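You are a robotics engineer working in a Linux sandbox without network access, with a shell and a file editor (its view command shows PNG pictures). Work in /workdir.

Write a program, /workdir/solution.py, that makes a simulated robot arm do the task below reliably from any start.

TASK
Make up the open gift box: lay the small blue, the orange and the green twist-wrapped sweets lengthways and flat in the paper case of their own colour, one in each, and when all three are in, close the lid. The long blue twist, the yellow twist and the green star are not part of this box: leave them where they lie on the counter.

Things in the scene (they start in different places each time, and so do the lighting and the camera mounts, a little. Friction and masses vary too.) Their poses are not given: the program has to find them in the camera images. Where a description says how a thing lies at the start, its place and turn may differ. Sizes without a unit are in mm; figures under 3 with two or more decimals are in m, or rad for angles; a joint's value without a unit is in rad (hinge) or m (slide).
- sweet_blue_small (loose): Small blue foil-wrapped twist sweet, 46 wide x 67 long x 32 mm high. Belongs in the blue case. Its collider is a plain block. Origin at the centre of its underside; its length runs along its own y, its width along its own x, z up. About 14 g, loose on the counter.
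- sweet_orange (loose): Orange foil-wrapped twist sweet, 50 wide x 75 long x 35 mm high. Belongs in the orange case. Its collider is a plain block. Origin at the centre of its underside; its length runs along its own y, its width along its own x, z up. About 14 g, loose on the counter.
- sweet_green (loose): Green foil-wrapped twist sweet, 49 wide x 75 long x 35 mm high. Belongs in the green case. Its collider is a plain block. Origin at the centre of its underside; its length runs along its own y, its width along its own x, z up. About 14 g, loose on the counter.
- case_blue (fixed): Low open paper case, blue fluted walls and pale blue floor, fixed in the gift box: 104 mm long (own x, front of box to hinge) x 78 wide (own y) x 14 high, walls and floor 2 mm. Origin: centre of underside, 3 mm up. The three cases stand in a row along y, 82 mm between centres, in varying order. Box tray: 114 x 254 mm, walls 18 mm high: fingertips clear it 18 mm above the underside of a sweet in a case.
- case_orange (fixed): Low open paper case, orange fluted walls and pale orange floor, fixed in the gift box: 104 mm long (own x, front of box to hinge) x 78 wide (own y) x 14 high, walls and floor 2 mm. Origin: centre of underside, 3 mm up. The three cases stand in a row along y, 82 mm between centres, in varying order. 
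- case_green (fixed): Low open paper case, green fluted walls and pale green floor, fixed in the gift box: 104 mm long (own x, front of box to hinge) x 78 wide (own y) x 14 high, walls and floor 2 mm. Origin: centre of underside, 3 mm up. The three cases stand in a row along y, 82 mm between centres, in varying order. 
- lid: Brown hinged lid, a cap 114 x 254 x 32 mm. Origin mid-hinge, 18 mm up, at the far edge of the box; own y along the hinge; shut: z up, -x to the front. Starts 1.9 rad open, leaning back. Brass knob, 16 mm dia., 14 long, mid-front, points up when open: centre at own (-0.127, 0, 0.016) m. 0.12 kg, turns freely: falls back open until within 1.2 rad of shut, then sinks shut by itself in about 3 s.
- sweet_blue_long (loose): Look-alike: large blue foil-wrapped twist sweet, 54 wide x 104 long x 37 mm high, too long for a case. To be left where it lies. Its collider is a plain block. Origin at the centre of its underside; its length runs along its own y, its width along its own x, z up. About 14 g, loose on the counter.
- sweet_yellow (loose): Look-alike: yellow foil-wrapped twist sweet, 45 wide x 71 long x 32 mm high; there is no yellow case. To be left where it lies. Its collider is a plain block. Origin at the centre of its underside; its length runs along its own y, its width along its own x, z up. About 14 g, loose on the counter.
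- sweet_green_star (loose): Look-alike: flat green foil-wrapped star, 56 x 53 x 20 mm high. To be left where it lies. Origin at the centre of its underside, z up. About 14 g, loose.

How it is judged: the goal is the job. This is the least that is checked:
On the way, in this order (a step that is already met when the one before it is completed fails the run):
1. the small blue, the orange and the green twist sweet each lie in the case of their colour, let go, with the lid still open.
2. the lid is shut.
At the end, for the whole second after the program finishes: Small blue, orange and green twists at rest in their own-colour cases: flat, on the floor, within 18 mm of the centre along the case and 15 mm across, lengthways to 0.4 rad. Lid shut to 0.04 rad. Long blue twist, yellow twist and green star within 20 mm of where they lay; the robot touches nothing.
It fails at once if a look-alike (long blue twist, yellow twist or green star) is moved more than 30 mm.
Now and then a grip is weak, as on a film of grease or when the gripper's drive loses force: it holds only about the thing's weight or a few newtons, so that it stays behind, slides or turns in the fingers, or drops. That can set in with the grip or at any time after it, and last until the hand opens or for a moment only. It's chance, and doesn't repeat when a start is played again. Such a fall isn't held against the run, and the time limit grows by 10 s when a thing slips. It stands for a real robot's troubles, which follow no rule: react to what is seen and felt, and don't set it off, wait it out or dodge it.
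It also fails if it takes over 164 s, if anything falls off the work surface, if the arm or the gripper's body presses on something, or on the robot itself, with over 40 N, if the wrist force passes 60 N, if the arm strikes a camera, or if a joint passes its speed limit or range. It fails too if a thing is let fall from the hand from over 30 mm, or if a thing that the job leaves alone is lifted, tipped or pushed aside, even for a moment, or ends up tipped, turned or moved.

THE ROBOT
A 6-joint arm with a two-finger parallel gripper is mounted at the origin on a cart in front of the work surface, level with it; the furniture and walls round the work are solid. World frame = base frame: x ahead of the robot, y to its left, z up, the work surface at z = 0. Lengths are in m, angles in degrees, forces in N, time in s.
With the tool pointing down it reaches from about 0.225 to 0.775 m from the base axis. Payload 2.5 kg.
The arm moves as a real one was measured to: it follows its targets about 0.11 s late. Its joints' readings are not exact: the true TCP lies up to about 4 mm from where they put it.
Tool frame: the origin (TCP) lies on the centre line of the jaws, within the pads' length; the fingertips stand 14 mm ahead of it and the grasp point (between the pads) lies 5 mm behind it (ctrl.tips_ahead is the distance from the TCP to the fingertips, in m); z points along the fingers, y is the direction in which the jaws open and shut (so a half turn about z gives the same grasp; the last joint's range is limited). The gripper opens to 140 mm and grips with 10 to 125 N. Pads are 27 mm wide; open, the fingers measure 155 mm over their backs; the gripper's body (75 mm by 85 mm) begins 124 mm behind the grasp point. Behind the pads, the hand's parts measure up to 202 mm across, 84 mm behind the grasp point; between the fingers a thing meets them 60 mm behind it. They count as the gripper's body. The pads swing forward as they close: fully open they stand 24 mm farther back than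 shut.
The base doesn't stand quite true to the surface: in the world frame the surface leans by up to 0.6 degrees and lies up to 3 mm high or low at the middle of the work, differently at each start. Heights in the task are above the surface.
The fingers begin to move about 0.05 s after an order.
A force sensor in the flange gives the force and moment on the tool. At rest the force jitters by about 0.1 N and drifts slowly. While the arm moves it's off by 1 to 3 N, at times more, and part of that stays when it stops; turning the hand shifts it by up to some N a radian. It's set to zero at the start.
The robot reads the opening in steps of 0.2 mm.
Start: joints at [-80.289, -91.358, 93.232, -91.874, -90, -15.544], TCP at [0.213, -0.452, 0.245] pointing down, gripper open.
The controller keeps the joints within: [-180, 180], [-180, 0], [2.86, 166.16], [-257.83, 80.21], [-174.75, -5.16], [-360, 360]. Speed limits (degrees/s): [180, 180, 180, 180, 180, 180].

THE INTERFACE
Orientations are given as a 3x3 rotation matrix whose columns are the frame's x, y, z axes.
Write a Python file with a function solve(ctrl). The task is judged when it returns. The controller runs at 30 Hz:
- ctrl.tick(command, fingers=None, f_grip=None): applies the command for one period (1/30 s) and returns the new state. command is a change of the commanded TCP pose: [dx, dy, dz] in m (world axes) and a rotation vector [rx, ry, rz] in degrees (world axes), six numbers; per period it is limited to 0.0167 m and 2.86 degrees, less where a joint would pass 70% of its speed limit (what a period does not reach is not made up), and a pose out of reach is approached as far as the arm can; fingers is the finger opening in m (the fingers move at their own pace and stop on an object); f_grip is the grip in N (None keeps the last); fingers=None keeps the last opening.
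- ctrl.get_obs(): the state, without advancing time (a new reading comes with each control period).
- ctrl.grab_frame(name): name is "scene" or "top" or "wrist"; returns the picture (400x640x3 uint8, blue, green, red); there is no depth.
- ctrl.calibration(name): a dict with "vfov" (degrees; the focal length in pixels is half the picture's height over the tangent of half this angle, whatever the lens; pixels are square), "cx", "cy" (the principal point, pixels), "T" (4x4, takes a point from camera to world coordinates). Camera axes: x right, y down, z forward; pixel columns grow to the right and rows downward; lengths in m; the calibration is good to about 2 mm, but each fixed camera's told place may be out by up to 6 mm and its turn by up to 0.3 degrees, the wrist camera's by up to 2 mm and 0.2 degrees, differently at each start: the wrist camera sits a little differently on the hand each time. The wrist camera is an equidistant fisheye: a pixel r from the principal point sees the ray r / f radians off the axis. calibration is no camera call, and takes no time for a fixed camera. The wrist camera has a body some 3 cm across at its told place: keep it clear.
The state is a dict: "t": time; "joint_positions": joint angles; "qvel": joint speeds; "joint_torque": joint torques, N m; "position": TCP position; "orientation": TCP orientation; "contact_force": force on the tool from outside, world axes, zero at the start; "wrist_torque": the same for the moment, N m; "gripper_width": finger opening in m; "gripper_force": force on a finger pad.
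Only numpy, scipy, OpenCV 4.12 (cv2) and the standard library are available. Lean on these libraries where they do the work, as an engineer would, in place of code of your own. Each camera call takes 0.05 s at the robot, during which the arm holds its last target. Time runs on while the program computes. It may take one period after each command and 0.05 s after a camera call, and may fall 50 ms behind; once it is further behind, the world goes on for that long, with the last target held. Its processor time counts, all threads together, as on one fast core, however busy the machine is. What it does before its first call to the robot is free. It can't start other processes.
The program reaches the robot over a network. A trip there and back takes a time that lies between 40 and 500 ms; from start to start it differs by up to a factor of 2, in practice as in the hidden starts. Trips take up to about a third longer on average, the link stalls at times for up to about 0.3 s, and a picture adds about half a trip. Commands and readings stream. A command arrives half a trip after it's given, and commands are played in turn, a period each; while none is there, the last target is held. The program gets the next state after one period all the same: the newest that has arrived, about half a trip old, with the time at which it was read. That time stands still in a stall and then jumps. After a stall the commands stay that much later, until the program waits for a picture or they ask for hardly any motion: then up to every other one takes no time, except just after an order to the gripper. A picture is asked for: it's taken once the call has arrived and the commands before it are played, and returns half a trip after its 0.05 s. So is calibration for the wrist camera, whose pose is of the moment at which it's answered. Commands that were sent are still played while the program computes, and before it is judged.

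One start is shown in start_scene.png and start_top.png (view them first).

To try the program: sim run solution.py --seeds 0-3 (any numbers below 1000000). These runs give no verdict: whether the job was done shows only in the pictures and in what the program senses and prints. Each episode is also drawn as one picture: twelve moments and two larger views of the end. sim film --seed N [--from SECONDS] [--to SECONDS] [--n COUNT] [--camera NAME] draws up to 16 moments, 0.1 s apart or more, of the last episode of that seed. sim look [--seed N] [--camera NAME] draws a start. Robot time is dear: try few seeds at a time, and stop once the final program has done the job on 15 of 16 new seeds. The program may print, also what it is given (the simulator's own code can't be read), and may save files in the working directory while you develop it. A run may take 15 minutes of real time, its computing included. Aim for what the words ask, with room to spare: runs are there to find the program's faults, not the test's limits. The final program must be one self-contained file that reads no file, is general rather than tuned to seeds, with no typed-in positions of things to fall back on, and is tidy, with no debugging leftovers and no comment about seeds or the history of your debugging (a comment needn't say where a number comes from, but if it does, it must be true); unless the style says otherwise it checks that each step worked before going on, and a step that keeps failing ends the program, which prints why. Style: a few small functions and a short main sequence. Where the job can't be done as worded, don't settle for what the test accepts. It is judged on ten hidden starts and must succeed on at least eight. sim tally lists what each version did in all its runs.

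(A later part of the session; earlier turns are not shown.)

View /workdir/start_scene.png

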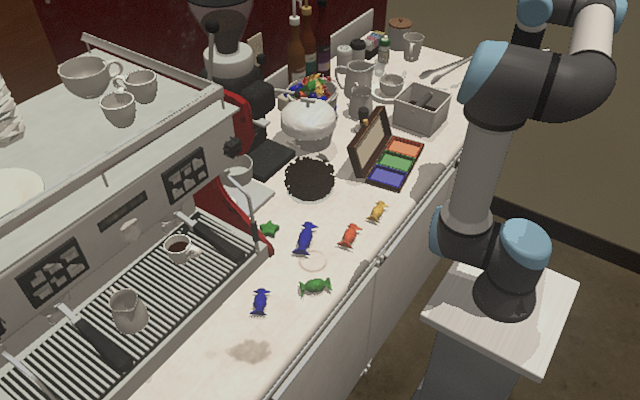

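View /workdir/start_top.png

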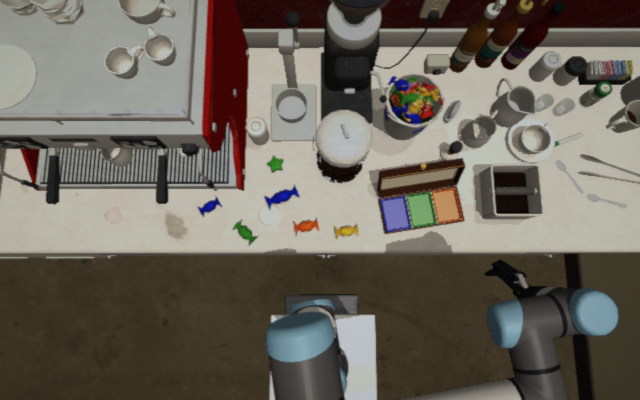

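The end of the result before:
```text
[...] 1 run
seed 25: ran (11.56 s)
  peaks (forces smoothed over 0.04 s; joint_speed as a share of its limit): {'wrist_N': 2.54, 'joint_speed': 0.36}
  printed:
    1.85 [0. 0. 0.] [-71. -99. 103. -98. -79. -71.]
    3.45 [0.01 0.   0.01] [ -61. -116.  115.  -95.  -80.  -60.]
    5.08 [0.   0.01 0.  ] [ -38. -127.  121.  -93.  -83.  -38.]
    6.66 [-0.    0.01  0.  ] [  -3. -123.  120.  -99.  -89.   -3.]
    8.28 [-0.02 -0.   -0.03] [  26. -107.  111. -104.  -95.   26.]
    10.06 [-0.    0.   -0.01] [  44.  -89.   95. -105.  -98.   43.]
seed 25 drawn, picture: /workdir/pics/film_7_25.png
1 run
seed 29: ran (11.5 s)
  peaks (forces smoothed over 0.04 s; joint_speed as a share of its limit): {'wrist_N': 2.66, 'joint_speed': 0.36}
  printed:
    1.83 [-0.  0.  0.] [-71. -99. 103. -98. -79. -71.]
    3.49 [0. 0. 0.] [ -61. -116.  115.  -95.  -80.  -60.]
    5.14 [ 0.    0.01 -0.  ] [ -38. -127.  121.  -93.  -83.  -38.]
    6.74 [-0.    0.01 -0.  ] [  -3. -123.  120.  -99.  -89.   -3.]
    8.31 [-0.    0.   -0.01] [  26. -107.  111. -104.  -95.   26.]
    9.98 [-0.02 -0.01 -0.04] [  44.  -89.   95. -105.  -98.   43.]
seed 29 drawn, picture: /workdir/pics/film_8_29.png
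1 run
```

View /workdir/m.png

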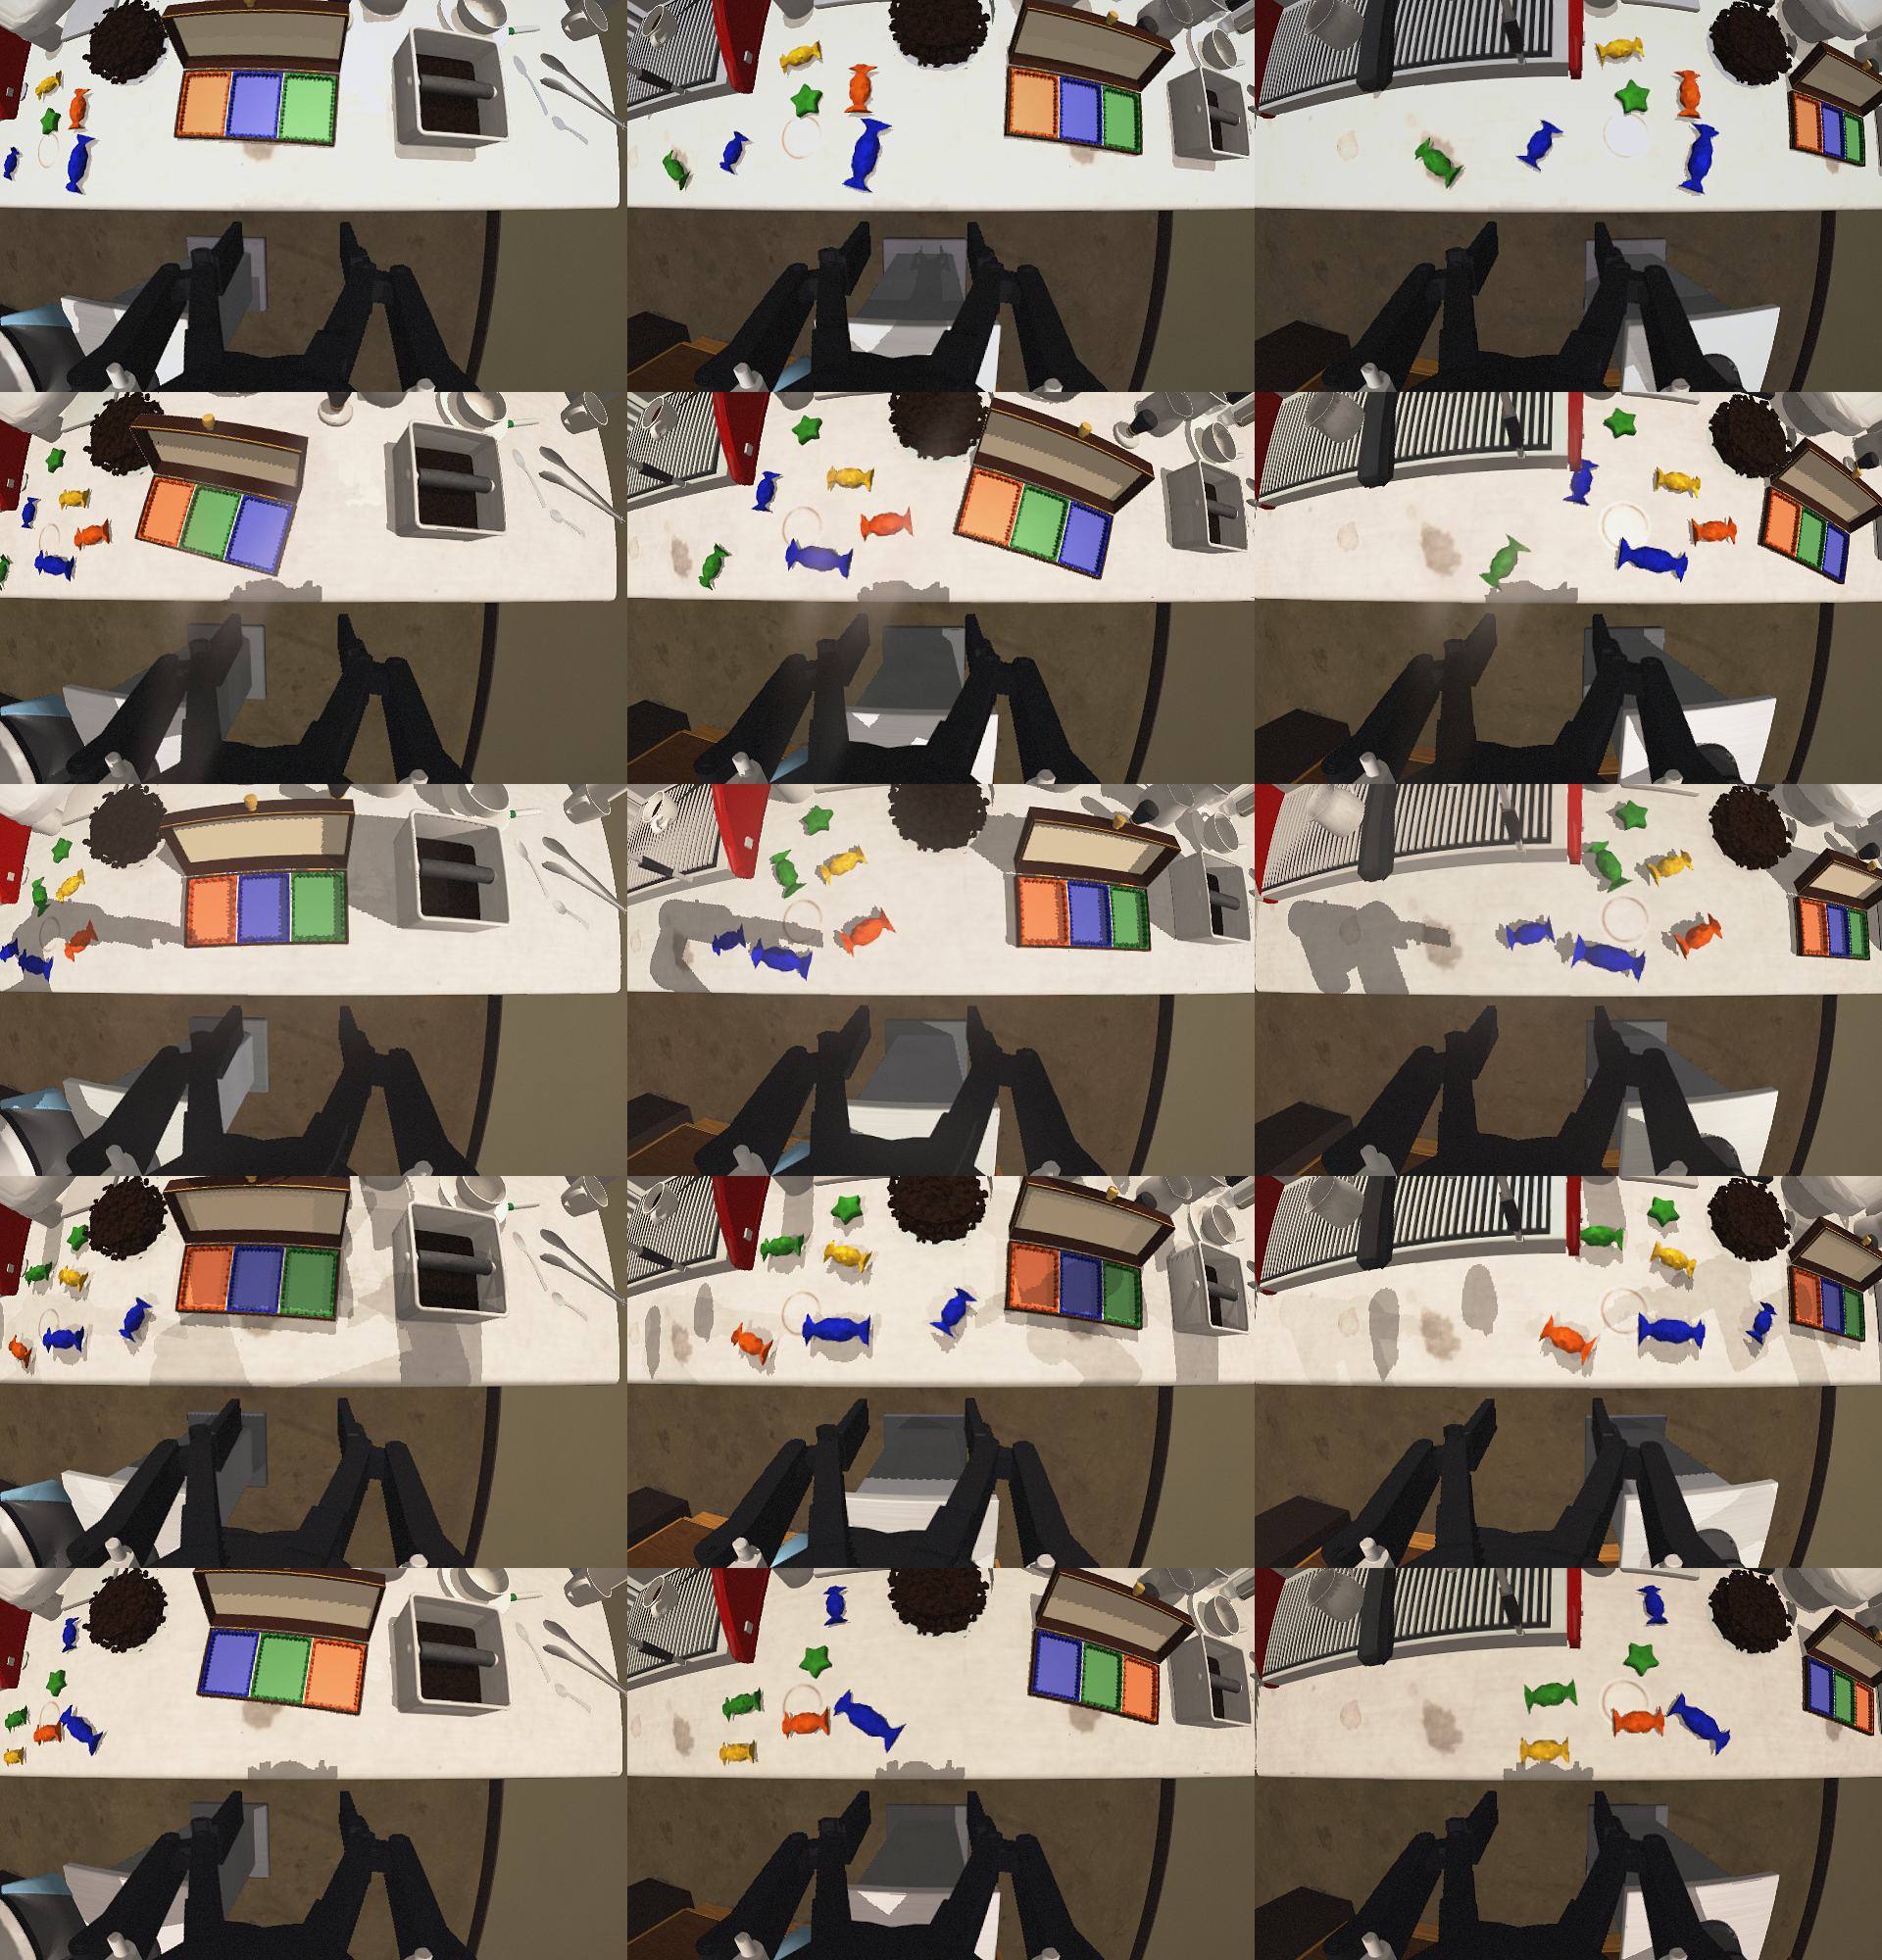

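```bash
cd /workdir; cat > solution.py <<'E'
"""Lay the three twist sweets in the cases of their colour, then close the gift box.

Everything is located with the wrist camera.  A hand pose is the vector
(x, y, z, heading, pitch, roll) in m and rad; with no pitch or roll the hand points down.
"""
from collections import namedtuple
from itertools import product

import cv2
import numpy as np
from scipy.spatial.transform import Rotation

# The job.  Sweets are named by colour; sizes are length, width, height.
TARGETS = ("blue", "orange", "green")
SIZE = {"blue": (.067, .046, .032), "orange": (.075, .050, .035), "green": (.075, .049, .035),
        "long blue": (.104, .054, .037), "yellow twist": (.071, .045, .032), "green star": (.056, .056, .020)}
CASE_HALF = np.array([.052, .039])
CASE_PITCH, CASE_FLOOR, CASE_RIM = .082, .005, .017
HINGE = np.array([.057, 0, .018])         # in the box's frame
KNOB = np.array([-.127, 0, .016])         # in the lid's frame
LID_OPEN = 1.9

# The hand and its motion.
GRIP = 15                                 # N
TIPS_AHEAD = .0125                        # of the TCP, when the jaws are a sweet's width apart
TIP_HEIGHT = .018                         # of the fingertips above a held sweet's underside
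HOVER = .08
FAST, SLOW, TURN_RATE = .28, .08, 1.35    # m/s, m/s, rad/s
EMPTY = .02                               # jaws narrower than this hold no sweet
STATIONS = [np.array([.335, y, .24, 0, -.21, 0]) for y in np.arange(-.36, .45, .16)]
ATTEMPTS = 4

# Colours: range of hue (OpenCV's 0-180) and least chroma.
COLOURS = {"blue": (105, 135, 18), "green": (42, 80, 18), "orange": (4, 16, 58), "yellow": (17, 32, 65)}
COUNTER_X = (.345, .70)                   # the depth of counter that is searched
CELL = .00125                             # resolution of the plan views

Thing = namedtuple("Thing", "centre yaw")
Box = namedtuple("Box", "centre yaw cases")                  # centre of the underside; cases by colour
View = namedtuple("View", "image camera lens")
Blob = namedtuple("Blob", "centre yaw length width area eye")
Solid = namedtuple("Solid", "centre axes half rounding margin")
Grasp = namedtuple("Grasp", "cost pose opening")


class StepFailed(Exception):
    pass


def turn(yaw=0., pitch=0.):
    return Rotation.from_euler("ZY", [yaw, pitch]).as_matrix()


def attitude(pose):
    return Rotation.from_euler("ZYX", pose[..., 3:] + [0, 0, np.pi])


def wrap(angle, period=2 * np.pi):
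    return (angle + period / 2) % period - period / 2


def raised(pose, height):
    return pose + [0, 0, height, 0, 0, 0]


def on_box(box, point):
    return box.centre + turn(box.yaw) @ point


# ---------------------------------------------------------------- the arm

def duration(change, speed=FAST):
    return np.hypot(np.linalg.norm(change[:3]) / speed, np.linalg.norm(change[3:]) / TURN_RATE)


class Arm:
    """Streams smooth moves and keeps track of the commanded pose."""

    def __init__(self, ctrl):
        self.ctrl, self.state = ctrl, ctrl.get_obs()
        self.pose = self.measured_pose()
        self.opening = self.state["gripper_width"]
        self.loaded = False
        self.lens = ctrl.calibration("wrist")
        self.mount = np.linalg.inv(self.tool_frame()) @ self.lens["T"]

    def tool_frame(self):
        return np.block([[self.state["orientation"], self.state["position"][:, None]], [0, 0, 0, 1]])

    def measured_pose(self):
        heading, pitch, roll = Rotation.from_matrix(self.state["orientation"]).as_euler("ZYX")
        return np.r_[self.state["position"], heading, pitch, wrap(roll - np.pi)]

    def step(self, pose):
        spin = (attitude(pose) * attitude(self.pose).inv()).as_rotvec(degrees=True)
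        self.state = self.ctrl.tick(np.r_[(pose - self.pose)[:3], spin])
        self.pose = pose
        if self.loaded and self.state["gripper_width"] < EMPTY:
            self.loaded = False
            raise StepFailed("the sweet slipped out of the fingers")

    def glide(self, goal, speed=FAST):
        start, change = self.pose, goal - self.pose
        rate = np.convolve(np.ones(int(30 * duration(change, speed)) + 1), np.hanning(11))
        for share in np.cumsum(rate) / rate.sum():
            self.step(start + share * change)

    def settle(self):
        """Wait until the readings show the arm at the commanded pose."""
        for _ in range(90):
            self.step(self.pose)
            error = wrap(self.measured_pose() - self.pose)
            if np.abs(error[:3]).max() < .0005 and np.abs(error[3:]).max() < .004:
                return
        self.pose = self.pose + error
        raise StepFailed("the arm did not reach its pose")

    def creep_down(self, depth, lead=.0014):
        """Go down, never more than `lead` ahead of the last reading."""
        bottom = self.pose[2] - depth
        for _ in range(300):
            room = self.pose[2] - max(bottom, self.state["position"][2] - lead)
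            self.step(raised(self.pose, -np.clip(room, 0, .0004)))
            if self.pose[2] < bottom + 1e-5:
                return
        raise StepFailed("something is in the way under the hand")

    def jaws(self, opening):
        self.opening, self.loaded = opening, False
        self.state = self.ctrl.tick(np.zeros(6), opening, GRIP)

    def wait_for_jaws(self):
        """Wait until the fingers have moved and stopped again; return their opening."""
        first = last = self.state
        for _ in range(90):
            self.step(self.pose)
            width = self.state["gripper_width"]
            if abs(width - last["gripper_width"]) > .0005:
                last = self.state
            if abs(width - self.opening) < .001 or (last is not first and self.state["t"] > last["t"] + .2):
                break
        return width

    def look(self):
        for _ in range(7):
            self.step(self.pose)
        image = self.ctrl.grab_frame("wrist")
        self.state = self.ctrl.get_obs()
        return View(image, self.tool_frame() @ self.mount, self.lens)


# ---------------------------------------------------------------- seeing

def plan_view(view, height):
    """Resample the fisheye picture on a level plane; return its cells' places and their HSV colours."""
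    eye = view.camera[:3, 3]
    x, y = np.meshgrid(np.arange(*COUNTER_X, CELL), eye[1] + np.arange(-.32, .32, CELL), indexing="ij")
    points = np.dstack([x, y, np.full_like(x, height)])
    rays = ((points - eye) @ view.camera[:3, :3]).astype(np.float32)
    off_axis = np.hypot(rays[..., 0], rays[..., 1]) + 1e-9
    focal = view.image.shape[0] / 2 / np.tan(np.radians(view.lens["vfov"]) / 2)
    scale = focal * np.arctan2(off_axis, rays[..., 2]) / off_axis
    pixels = rays[..., :2] * scale[..., None] + [view.lens["cx"], view.lens["cy"]]
    plan = cv2.remap(view.image, pixels.astype(np.float32), None, cv2.INTER_LINEAR)
    return points, cv2.cvtColor(plan, cv2.COLOR_BGR2HSV)


def colour_mask(hsv, colour):
    low, high, chroma = COLOURS[colour]
    hue, saturation, value = cv2.split(hsv)
    return (hue >= low) & (hue <= high) & (saturation > 55) & (saturation / 255 * value > chroma)


def without_case(mask, points, hsv, case):
    """Take a paper case's floor out of the mask of its colour: foil is more saturated than paper."""
    beyond = (np.abs((points - case.centre) @ turn(case.yaw))[..., :2] - CASE_HALF).max(axis=-1)
    saturation = hsv[..., 1]
    inside = saturation[mask & (beyond < -.009)]
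    if inside.size < 200:
        return mask & (beyond > .006)
    split, _ = cv2.threshold(inside, 0, 255, cv2.THRESH_OTSU)
    split = max(split, np.percentile(inside, 30) + 22)
    return mask & ((beyond > .006) | (saturation > split))


def blobs(mask, points, view, thinnest):
    """The mask's patches, less parts thinner than `thinnest`, each as the rectangle of equal moments."""
    disc = cv2.getStructuringElement(cv2.MORPH_ELLIPSE, (int(thinnest / CELL) | 1,) * 2)
    count, labels, stats, _ = cv2.connectedComponentsWithStats(
        cv2.morphologyEx(mask.astype(np.uint8), cv2.MORPH_OPEN, disc))
    found = []
    for label in range(1, count):
        area = stats[label, cv2.CC_STAT_AREA] * CELL ** 2
        if area > 1e-4:
            cells = points[labels == label]
            spread, axes = np.linalg.eigh(np.cov(cells[:, :2].T))
            width, length = np.sqrt(12 * spread)
            yaw = wrap(np.arctan2(axes[1, 1], axes[0, 1]), np.pi)
            found.append(Blob(cells.mean(axis=0), yaw, length, width, area, view.camera[:3, 3]))
    return found


def name_of(blob, colour):
    """Which sweet a patch of this colour is, if any."""
    if not (.0008 < blob.area < .005 and blob.width < .055 and blob.length < .14):
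        return None
    if colour == "green" and blob.length < 1.5 * blob.width:
        return "green star"
    if blob.length < .045:
        return None
    if colour == "blue" and blob.length > .087:
        return "long blue"
    return "yellow twist" if colour == "yellow" else colour


def sweets_in(view, box, height=.018):
    """The sweets in one picture, by name, as if their middles were at this height."""
    points, hsv = plan_view(view, height)
    seen = {}
    for colour in COLOURS:
        mask = colour_mask(hsv, colour)
        if colour in box.cases:
            mask = without_case(mask, points, hsv, box.cases[colour])
        for blob in sorted(blobs(mask, points, view, .012), key=lambda b: b.area):
            if name_of(blob, colour) and abs(blob.centre[1] - blob.eye[1]) < .24:
                seen[name_of(blob, colour)] = blob
    return seen


def triangulate(sightings):
    """Place a thing from the two sightings made from nearest; None if there are not two that agree."""
    pair = sorted(sightings, key=lambda b: abs(b.centre[1] - b.eye[1]))[:2]
    if len(pair) < 2:
        return None
    a, b = (blob.centre - blob.eye for blob in pair)
    (s, t), *_ = np.linalg.lstsq(np.c_[a, -b], pair[1].eye - pair[0].eye, rcond=None)
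    on_a, on_b = pair[0].eye + s * a, pair[1].eye + t * b
    if np.linalg.norm(on_a - on_b) > .008 or not -.01 < on_a[2] < .09:
        return None
    return Thing((on_a + on_b) / 2, pair[0].yaw)


def locate_sweets(views, box):
    seen = [sweets_in(view, box) for view in views]
    placed = {name: triangulate([s[name] for s in seen if name in s]) for name in SIZE}
    return {name: thing for name, thing in placed.items() if thing}


def locate_box(views):
    """Fit the row of three cases to the large patches of their colours."""
    plans = [(view, *plan_view(view, CASE_RIM)) for view in views]
    rims = {}
    for colour in TARGETS:
        rim = triangulate([blob for view, points, hsv in plans
                           for blob in blobs(colour_mask(hsv, colour), points, view, .008)
                           if .005 < blob.area < .011 and .055 < blob.width < .095])
        if rim is None:
            raise StepFailed(f"cannot find the {colour} case")
        rims[colour] = rim.centre
    order = sorted(rims, key=lambda colour: rims[colour][1])
    row = rims[order[2]] - rims[order[0]]
    if abs(np.linalg.norm(row) - 2 * CASE_PITCH) > .012:
        raise StepFailed("the cases seen do not make up the box")
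    box = Box(np.mean(list(rims.values()), axis=0) - [0, 0, CASE_RIM], np.arctan2(-row[0], row[1]), {})
    for place, colour in enumerate(order):
        box.cases[colour] = Thing(on_box(box, [0, (place - 1) * CASE_PITCH, CASE_FLOOR]), box.yaw)
    return box


def locate_knob(views, near):
    sightings = []
    for view in views:
        points, hsv = plan_view(view, near[2])
        sightings += [blob for blob in blobs(colour_mask(hsv, "yellow"), points, view, .007)
                      if np.linalg.norm(blob.centre - near) < .02][:1]
    return triangulate(sightings)


def lies_in_case(name, sweet, box):
    case = box.cases[name]
    offset = (sweet.centre - case.centre) @ turn(case.yaw) - [0, 0, SIZE[name][2] / 2]
    return bool(np.all(np.abs(offset) < [.012, .010, .006]) and abs(wrap(sweet.yaw - case.yaw, np.pi)) < .25)


# ---------------------------------------------------------------- keeping clear

def keep_out(x, y, z, rounding=0.):
    span = np.array([x, y, z])
    return Solid(span.mean(axis=1), np.eye(3), np.ptp(span, axis=1) / 2, rounding, .025)


# The counter's fixed fittings, measured from camera pictures; they only serve as volumes to stay out of.
FITTINGS = [keep_out((.530, 1.1), (.243, 1.1), (0, .52)),            # espresso machine
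            keep_out((.505, .56), (.285, .33), (.12, .45)),          # its steam wand and tap
            keep_out((.445, .60), (.395, .435), (.24, .30)),         # its filter handle
            keep_out((.545, .715), (-.145, .025), (0, .32), .085),   # bean jar
            keep_out((.695, 1.1), (-.70, .243), (0, .22)),           # things along the back
            keep_out((.625, .685), (-.445, -.385), (0, .09), .03),   # tamper
            keep_out((.435, .61), (-.69, -.505), (0, .11))]          # knock box


def solids(box, sweets, but=None, lid=True):
    """What the hand must not touch, each with the clearance that is wanted."""
    found = FITTINGS + [Solid(on_box(box, [0, 0, .009]), turn(box.yaw), np.array([.057, .127, .009]), 0, .004)]
    if lid:
        centre = on_box(box, HINGE + turn(pitch=LID_OPEN) @ [-.062, 0, .016])
        found.append(Solid(centre, turn(box.yaw, LID_OPEN), np.array([.064, .127, .016]), 0, .015))
    return found + [Solid(sweet.centre, turn(sweet.yaw), np.array(SIZE[name]) / 2, 0, .010)
                    for name, sweet in sweets.items() if name != but]


def robot_spheres(poses, opening, loaded):
    """Centres (pose, sphere, xyz) and radii of spheres that cover the hand, the camera and the wrist."""
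    half = opening / 2
    hand = [(x, side * (half + .004), z, .004) for x in (-.01, 0, .01) for side in (-1, 1) for z in (.008, -.01, -.04)]
    hand += [(0, side * y, z, .024) for side in (-1, 1) for y, z in ((half + .01, -.08), (.045, -.11), (.042, -.14))]
    hand += [(0, 0, z, .05) for z in np.arange(-.35, -.15, .038)]
    hand += [(.086, .018, -.21, .028), (.055, .01, -.22, .025)]
    hand += [(x, 0, .012, .026) for x in (-.02, .02) if loaded]
    hand, axes = np.array(hand), attitude(poses).as_matrix()
    centres = poses[:, None, :3] + hand[:, :3] @ axes.transpose(0, 2, 1)
    wrist = poses[:, :3] - .33 * axes[:, :, 2]
    base = np.arctan2(wrist[:, 1], wrist[:, 0]) - np.arcsin(np.minimum(.133 / np.hypot(*wrist[:, :2].T), 1))
    left = np.c_[-np.sin(base), np.cos(base), 0 * base]
    joint = wrist + .1 * np.cross(left, axes[:, :, 2])
    forearm = joint[:, None] - np.array([0, .07, .14])[:, None] * left[:, None]
    return np.concatenate([centres, forearm], axis=1), np.r_[hand[:, 3], [.055] * 3]


def crowding(paths, opening, obstacles, loaded=False):
    """For each path (path, step, pose): 0 with all the wanted clearance, more with less, inf if it touches."""
    centres, radii = robot_spheres(paths.reshape(-1, 6), opening, loaded)
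    centres = centres.reshape(len(paths), -1, len(radii), 3).astype(np.float32)
    cost = np.zeros(len(paths))
    for solid in obstacles:
        local = (centres - solid.centre.astype(np.float32)) @ solid.axes.astype(np.float32)
        out = np.maximum(np.abs(local) - np.float32(solid.half - [solid.rounding, solid.rounding, 0]), 0)
        level = np.maximum(np.hypot(out[..., 0], out[..., 1]) - solid.rounding, 0)
        gap = (np.hypot(level, out[..., 2]) - radii).min(axis=(1, 2))
        cost += np.where(gap > 0, np.maximum(1 - gap / solid.margin, 0) ** 2, np.inf)
    return cost


def descents(poses):
    return np.stack([raised(np.array(poses), height) for height in np.linspace(0, HOVER, 4)], axis=1)


def plan_grasp(name, sweet, obstacles):
    """The best grip across a sweet's width: upright where there is room, else leaning away from what is near."""
    _, width, height = SIZE[name]
    options = []
    for flip, pitch, roll, shift in product((0, np.pi), np.linspace(-.6, .6, 7), (0, -.15, .15), (0, -.01, .01)):
        pose = np.array([0, 0, 0, wrap(sweet.yaw + flip), pitch, roll])
        tips = sweet.centre + turn(sweet.yaw) @ [shift, 0, TIP_HEIGHT - height / 2 + .008 * abs(np.sin(pitch))]
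        pose[:3] = tips - TIPS_AHEAD * attitude(pose).as_matrix()[:, 2]
        options.append((.25 * abs(pitch) + 2 * abs(roll) + 10 * abs(shift) + .01 * abs(pose[3]), pose))
    effort, poses = map(np.array, zip(*options))
    grasps = []
    for spare, penalty in ((.022, 0), (.014, .2)):
        cost = effort + penalty + crowding(descents(poses), width + spare, obstacles)
        grasps.append(Grasp(cost.min(), poses[cost.argmin()], width + spare))
    return min(grasps, key=lambda grasp: grasp.cost)


def plan_release(name, sweet, grip_pose, box, obstacles):
    """The hand pose that holds the sweet level, a hair above the middle of its case's floor."""
    case = box.cases[name]
    along, _, up = (grip_pose[:3] - sweet.centre) @ turn(grip_pose[3])
    poses = [np.r_[case.centre + turn(heading) @ [along, 0, up + SIZE[name][2] / 2 + .0015], heading, grip_pose[4], 0]
             for heading in (case.yaw, wrap(case.yaw + np.pi))]
    cost = crowding(descents(poses), SIZE[name][1] + .016, obstacles)
    cost += [.01 * abs(wrap(pose[3] - grip_pose[3])) for pose in poses]
    return poses[cost.argmin()] if np.isfinite(cost.min()) else None


def travel(arm, goal, obstacles):
    """Move by the quickest clear route: straight, or by way of the counter's front, where there is room to turn."""
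    start, routes = arm.pose, []
    for heading in goal[3] + 2 * np.pi * np.arange(-1, 2):
        if abs(heading) < 4.4 and abs(heading - start[3]) < 5.3:
            end = np.r_[goal[:3], heading, goal[4:]]
            routes.append([start, start, end, end])
            for x, y_max, z_min in product((.46, .41, .36), (.5, .18), (0, .17)):
                inner = [np.r_[min(p[0], x), min(p[1], y_max), max(p[2], z_min), p[3:]] for p in (start, end)]
                routes.append([start, *inner, end])
    routes = np.array(routes)
    paths = np.concatenate([np.linspace(routes[:, leg], routes[:, leg + 1], steps, axis=1)[:, 1:]
                            for leg, steps in enumerate((6, 25, 6))], axis=1)
    seconds = np.array([sum(duration(leg) + .3 * leg.any() for leg in np.diff(route, axis=0)) for route in routes])
    near_edge = arm.loaded * np.maximum(.41 - routes[:, :, 0].min(axis=1), 0)
    cost = crowding(paths, arm.opening, obstacles, arm.loaded) + .04 * seconds + 5 * near_edge
    if np.isinf(cost.min()):
        raise StepFailed("no clear route for the hand")
    for waypoint in routes[cost.argmin(), 1:]:
        if (waypoint != arm.pose).any():
            arm.glide(waypoint)


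# ---------------------------------------------------------------- the steps

def survey(arm, stations, obstacles):
    """Take a picture from each station, starting at the nearer end of the row."""
    views = []
    if abs(stations[-1][1] - arm.pose[1]) < abs(stations[0][1] - arm.pose[1]):
        stations = stations[::-1]
    for station in stations:
        travel(arm, station, obstacles)
        views.append(arm.look())
    return views


def stations_round(y, count=2):
    return sorted(sorted(STATIONS, key=lambda station: abs(station[1] - y))[:count], key=lambda station: station[1])


def sweet_below(arm, name, expected, box):
    """Look down from where the hand is for the sweet that should be there."""
    blob = sweets_in(arm.look(), box, expected[2]).get(name)
    if blob is None or np.linalg.norm(blob.centre - expected) > .02:
        raise StepFailed("the sweet is not where it should be")
    return Thing(blob.centre, blob.yaw)


def pick(arm, name, box, sweets):
    """Grip and lift the sweet; return the pose at which to let go of it."""
    obstacles = solids(box, sweets, but=name)
    grasp = plan_grasp(name, sweets[name], obstacles)
    release = plan_release(name, sweets[name], grasp.pose, box, obstacles)
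    if np.isinf(grasp.cost) or release is None:
        raise StepFailed("no room for the hand")
    arm.jaws(grasp.opening)
    travel(arm, raised(grasp.pose, HOVER), solids(box, sweets))
    seen = sweet_below(arm, name, sweets[name].centre, box)
    pose = raised(arm.pose, -HOVER) + np.r_[seen.centre - sweets[name].centre, 0, 0, 0]
    arm.glide(raised(pose, .03))
    arm.glide(pose, SLOW)
    arm.settle()
    arm.jaws(0)
    width = arm.wait_for_jaws()
    if abs(width - SIZE[name][1]) > .007:
        raise StepFailed(f"the jaws closed to {width * 1000:.0f} mm, not the sweet's width")
    arm.loaded = True
    arm.glide(raised(pose, HOVER), 2 * SLOW)
    arm.settle()
    return release


def place(arm, name, release, box, sweets):
    """Lay the held sweet in its case and return where it is seen to lie."""
    _, width, height = SIZE[name]
    travel(arm, raised(release, HOVER), solids(box, sweets, but=name))
    release = raised(arm.pose, -HOVER)
    # Had the sweet just dropped, the shut fingers would land on its top: pass that height with care.
    arm.glide(raised(release, height - TIP_HEIGHT + .003), SLOW)
    arm.settle()
    arm.creep_down(.008)
    arm.glide(release, SLOW / 2)
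    arm.settle()
    arm.jaws(width + .016)
    arm.wait_for_jaws()
    arm.glide(raised(release, HOVER), 2 * SLOW)
    sweet = sweet_below(arm, name, box.cases[name].centre + [0, 0, height / 2], box)
    if not lies_in_case(name, sweet, box):
        raise StepFailed("the sweet does not lie straight in its case")
    return sweet


def recover(arm, name, box, sweets):
    """Open the hand, get clear, and find the sweet again."""
    y = arm.state["position"][1]
    arm.jaws(SIZE[name][1] + .022)
    if arm.pose[2] < HOVER:
        arm.wait_for_jaws()
        arm.glide(raised(arm.pose, HOVER + .02 - arm.pose[2]), 2 * SLOW)
    for stations in (stations_round(y, 3), STATIONS):
        found = locate_sweets(survey(arm, stations, solids(box, sweets, but=name)), box)
        sweets.update(found)
        if name in found:
            return
    raise StepFailed(f"cannot find the {name} sweet again")


def fill_box(arm, box, sweets):
    """Move sweets, the easiest first, until a survey shows all three in their cases."""
    tries = dict.fromkeys(TARGETS, 0)
    while todo := [name for name in TARGETS if not lies_in_case(name, sweets[name], box)]:
        name = min(todo, key=lambda n: plan_grasp(n, sweets[n], solids(box, sweets, but=n)).cost)
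        tries[name] += 1
        if tries[name] > ATTEMPTS:
            raise StepFailed(f"the {name} sweet is not in its case after {ATTEMPTS} tries")
        try:
            sweets[name] = place(arm, name, pick(arm, name, box, sweets), box, sweets)
        except StepFailed as trouble:
            print(f"{name} sweet, {arm.state['t']:.1f} s: {trouble}")
            recover(arm, name, box, sweets)
        if all(lies_in_case(n, sweets[n], box) for n in TARGETS):
            sweets.update(locate_sweets(survey(arm, stations_round(box.centre[1]), solids(box, sweets)), box))


def push_lid(arm, box, sweets):
    """Tip the lid forward from behind, past the angle from which it sinks shut by itself."""
    behind, stroke, height, opening = .093, .11, .113, .03
    obstacles = solids(box, sweets, lid=False)
    push = np.r_[turn(box.yaw) @ [-stroke, 0, 0], 0, 0, 0]
    poses = np.array([np.r_[on_box(box, HINGE * [1, 0, 0] + [behind, y, height]), wrap(box.yaw + flip), 0, 0]
                      for y in (0, -.04, .04, -.08, .08) for flip in (0, np.pi)])
    cost = crowding(np.concatenate([descents(poses), descents(poses + push)], axis=1), opening, obstacles)
    if np.isinf(cost.min()):
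        raise StepFailed("no room behind the lid")
    arm.jaws(opening)
    travel(arm, raised(poses[cost.argmin()], .07), solids(box, sweets))
    arm.glide(raised(arm.pose, -.07), SLOW)
    arm.glide(arm.pose + push, .06)
    arm.glide(raised(arm.pose, .08))


def close_lid(arm, box, sweets):
    shut = on_box(box, HINGE + KNOB)
    for _ in range(ATTEMPTS):
        push_lid(arm, box, sweets)
        for _ in range(2):
            knob = locate_knob(survey(arm, stations_round(shut[1]), solids(box, sweets)), shut)
            if knob and knob.centre[2] < shut[2] + .005:
                return
    raise StepFailed("the lid does not shut")


def solve(ctrl):
    arm = Arm(ctrl)
    try:
        arm.jaws(.07)
        views = survey(arm, STATIONS, FITTINGS)
        box = locate_box(views)
        sweets = locate_sweets(views, box)
        if missing := [name for name in TARGETS if name not in sweets]:
            raise StepFailed(f"cannot find these sweets: {', '.join(missing)}")
        fill_box(arm, box, sweets)
        close_lid(arm, box, sweets)
        print("Done: the three sweets are in their cases and the lid is shut.")
    except StepFailed as trouble:
        print(f"Stopped: {trouble}.")
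E
cat > off.py <<'E'
import pickle,sys,time,cv2,numpy as np, solution as S
np.set_printoptions(precision=1,suppress=True,linewidth=200)
def proj(v,P):
    c=v.lens;f=200/np.tan(np.radians(c['vfov'])/2); q=(P-v.camera[:3,3])@v.camera[:3,:3]
    r=np.hypot(q[...,0],q[...,1])+1e-9;k=f*np.arctan2(r,q[...,2])/r
    return np.stack([c['cx']+k*q[...,0],c['cy']+k*q[...,1]],-1)
def draw(v,sol,k=1):
    im=cv2.resize(v.image,None,fx=k,fy=k,interpolation=cv2.INTER_CUBIC)
    for s in sol:
        t=np.linspace(-1,1,30)
        if s.rounding: E=[np.c_[np.cos(t*np.pi),np.sin(t*np.pi),t*0+z] for z in(-1,0,1)]
        else: E=[np.roll(np.c_[t,t*0+a,t*0+b],r,1) for a in(-1,1) for b in(-1,1) for r in range(3)]
        for e in E: cv2.polylines(im,[((proj(v,s.centre+(e*s.half)@s.axes.T)+.5)*k).astype(np.int32)],False,(255,0,255),1)
    return im
if __name__=='__main__':
  out=[]
  for k in range(5):
    V=[S.View(im,c['T'],c) for im,c,o in pickle.load(open(f'd/s{k}.pkl','rb'))]
    t=time.time();box=S.locate_box(V);t1=time.time();sw=S.locate_sweets(V,box);t2=time.time()
    print(k,'box',box.centre*1e3,np.degrees(box.yaw).round(1),round(t1-t,2),round(t2-t1,2))
    seen=[S.sweets_in(v,box) for v in V]
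    for n in S.SIZE:
        print('  ',n,(sw[n].centre*1e3-[0,0,S.SIZE[n][2]*500],round(np.degrees(sw[n].yaw))) if n in sw else None,[(i,round(s[n].length*1e3),round(s[n].width*1e3),round(s[n].area*1e6)) for i,s in enumerate(seen) if n in s])
    for n in S.TARGETS:
        t=time.time();ob=S.solids(box,sw,but=n);g=S.plan_grasp(n,sw[n],ob);print('     ',n,round(g.cost,2),np.degrees(g.pose[3:]),g.opening,np.degrees(S.plan_release(n,sw[n],g.pose,box,ob)[3:]),round(time.time()-t,2))
    out.append(np.hstack([draw(V[i],S.solids(box,sw)) for i in (0,2,4)]))
  cv2.imwrite('m.png',np.vstack(out[1:]))
E
OMP_NUM_THREADS=1 python3 off.py
```

View /workdir/m.png

```text
0 box [ 506.4 -288.9   -0.8] -4.3 0.11 0.34
   blue (array([442.2, 302.1,   4.4]), -30) [(3, 61, 28, 1719), (4, 61, 25, 1580), (5, 64, 25, 1666)]
   orange (array([533.8,  65.4,   1.4]), -2) [(2, 75, 29, 2177), (3, 76, 28, 2141), (4, 77, 31, 2316)]
   green (array([418.3, 465.2,   4.7]), 51) [(4, 78, 29, 2236), (5, 71, 28, 2000)]
   long blue (array([428. ,  52.5,   3. ]), -17) [(2, 104, 33, 3297), (3, 105, 31, 3198), (4, 105, 34, 3434)]
   yellow twist (array([597.2, 176.6,  11.3]), -76) [(2, 70, 29, 2016), (3, 64, 28, 1786), (4, 67, 27, 1789)]
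   green star (array([519.3, 159.1,   2.4]), -47) [(2, 44, 43, 1903), (3, 42, 41, 1712), (4, 43, 41, 1731)]
      blue 0.15 [149.7   0.    0. ] 0.068 [175.7   0.    0. ] 0.02
      orange 0.08 [178.   11.5   0. ] 0.07200000000000001 [175.7  11.5   0. ] 0.02
      green 0.17 [-128.6   34.4    0. ] 0.07100000000000001 [175.7  34.4   0. ] 0.02
1 box [ 469.8 -217.4   -6.2] -15.1 0.11 0.3
   blue (array([529.1, 239.2,   0.3]), -15) [(3, 64, 27, 1706), (4, 63, 24, 1511), (5, 50, 28, 1372)]
   orange (array([458.8,  22.9,   7.9]), -83) [(2, 72, 28, 2084), (3, 72, 29, 2084), (4, 80, 29, 2319)]
   green (array([401.3, 357.1,   9.1]), -36) [(4, 68, 25, 1700), (5, 70, 28, 1959)]
   long blue (array([408.7, 131.2,   1. ]), 79) [(2, 110, 30, 3244), (3, 101, 29, 2875), (4, 106, 31, 3194)]
   yellow twist (array([537.6,  83.4,   4. ]), 82) [(2, 71, 27, 1897), (3, 66, 26, 1752), (4, 69, 27, 1856)]
   green star (array([639.6, 172.3,   0. ]), 39) [(2, 47, 44, 2075), (3, 44, 43, 1900), (4, 44, 43, 1886)]
      blue inf [-15.2 -34.4   0. ] 0.068 [-15.1 -34.4   0. ] 0.02
      orange 0.01 [-82.9   0.    0. ] 0.07200000000000001 [164.9   0.    0. ] 0.02
      green 0.11 [-35.5 -22.9   0. ] 0.07100000000000001 [-15.1 -22.9   0. ] 0.02
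2 box [ 474.7 -304.2   -1. ] 0.5 0.11 0.32
   blue (array([432.9, 317.9,   5.2]), -78) [(3, 68, 25, 1725), (4, 61, 25, 1553), (5, 61, 25, 1527)]
   orange (array([435.7,  52.4,   5.7]), -61) [(2, 73, 29, 2166), (3, 73, 28, 2073), (4, 79, 29, 2277)]
   green (array([544.6, 198.7,  -0.8]), 27) [(3, 79, 27, 2150), (4, 74, 29, 2144), (5, 54, 33, 1802)]
   long blue (array([398.2, 200.6,   5.1]), 76) [(3, 105, 31, 3167), (4, 101, 30, 3011), (5, 109, 31, 3308)]
   yellow twist (array([548. ,  95. ,   5.4]), -63) [(2, 67, 29, 1934), (3, 66, 27, 1777), (4, 73, 26, 1892)]
   green star (array([641.2, 152.3,  -1.5]), 16) [(2, 46, 44, 2053), (3, 45, 43, 1909), (4, 45, 43, 1903)]
      blue 0.37 [-78.2   0.    8.6] 0.068 [0.5 0.  0. ] 0.02
      orange 0.01 [-60.8   0.    0. ] 0.07200000000000001 [0.5 0.  0. ] 0.02
      green 0.65 [ 27.1 -34.4   0. ] 0.07100000000000001 [  0.5 -34.4   0. ] 0.02
3 box [ 509.3 -290.6   -3.4] -4.8 0.11 0.32
   blue (array([455.6, -79.1,   1.1]), -33) [(1, 60, 27, 1631), (2, 62, 25, 1580), (3, 66, 26, 1717)]
   orange (array([413.2, 261.4,   3.9]), 62) [(3, 78, 30, 2316), (4, 73, 29, 2155), (5, 76, 29, 2233)]
   green (array([573.3, 210. ,  13.1]), -89) [(3, 72, 30, 2181), (4, 60, 31, 1864)]
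   long blue (array([429.4, 101. ,   5.6]), 86) [(2, 107, 31, 3308), (3, 102, 31, 3116), (4, 107, 32, 3270)]
   yellow twist (array([550.2,  90.9,   0.6]), 69) [(2, 74, 27, 2025), (3, 67, 27, 1853), (4, 68, 28, 1920)]
   green star (array([642. ,  98.4,  -1.6]), 32) [(2, 46, 43, 1994), (3, 43, 43, 1858), (4, 45, 43, 1925), (5, 39, 28, 991)]
      blue 0.01 [-32.9   0.    0. ] 0.068 [-4.8  0.   0. ] 0.03
      orange 0.02 [-118.1    0.     0. ] 0.07200000000000001 [175.2   0.    0. ] 0.03
      green 0.16 [-89.4  11.5   0. ] 0.07100000000000001 [-4.8 11.5  0. ] 0.03
4 box [ 512.9 -330.7    1.1] -8.0 0.12 0.35
   blue (array([631.6, 117.4,  -1.1]), 9) [(2, 72, 27, 1922), (3, 71, 26, 1834), (4, 70, 28, 1927)]
   orange (array([428.3, 154.2,   6.1]), -88) [(2, 80, 29, 2344), (3, 73, 29, 2091), (4, 74, 28, 2119)]
   green (array([468.3, 286.7,   1.7]), -81) [(3, 77, 28, 2177), (4, 69, 27, 1917), (5, 74, 27, 2028)]
   long blue (array([430.4,  50.7,   6. ]), 56) [(2, 106, 31, 3203), (3, 102, 31, 3109), (4, 104, 33, 3359)]
   yellow twist (array([384.5, 295.9,   6. ]), -89) [(3, 72, 26, 1833), (4, 66, 26, 1705), (5, 69, 25, 1703)]
   green star (array([533.5, 144.8,  -1.9]), 63) [(2, 44, 43, 1850), (3, 42, 40, 1673), (4, 42, 41, 1722)]
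      blue 0.11 [-170.6   11.5    0. ] 0.068 [172.   11.5   0. ] 0.03
      orange 0.02 [-87.7   0.    0. ] 0.07200000000000001 [-8.  0.  0.] 0.03
      green 2.24 [-80.7  22.9   8.6] 0.063 [172.   22.9   0. ] 0.03
```

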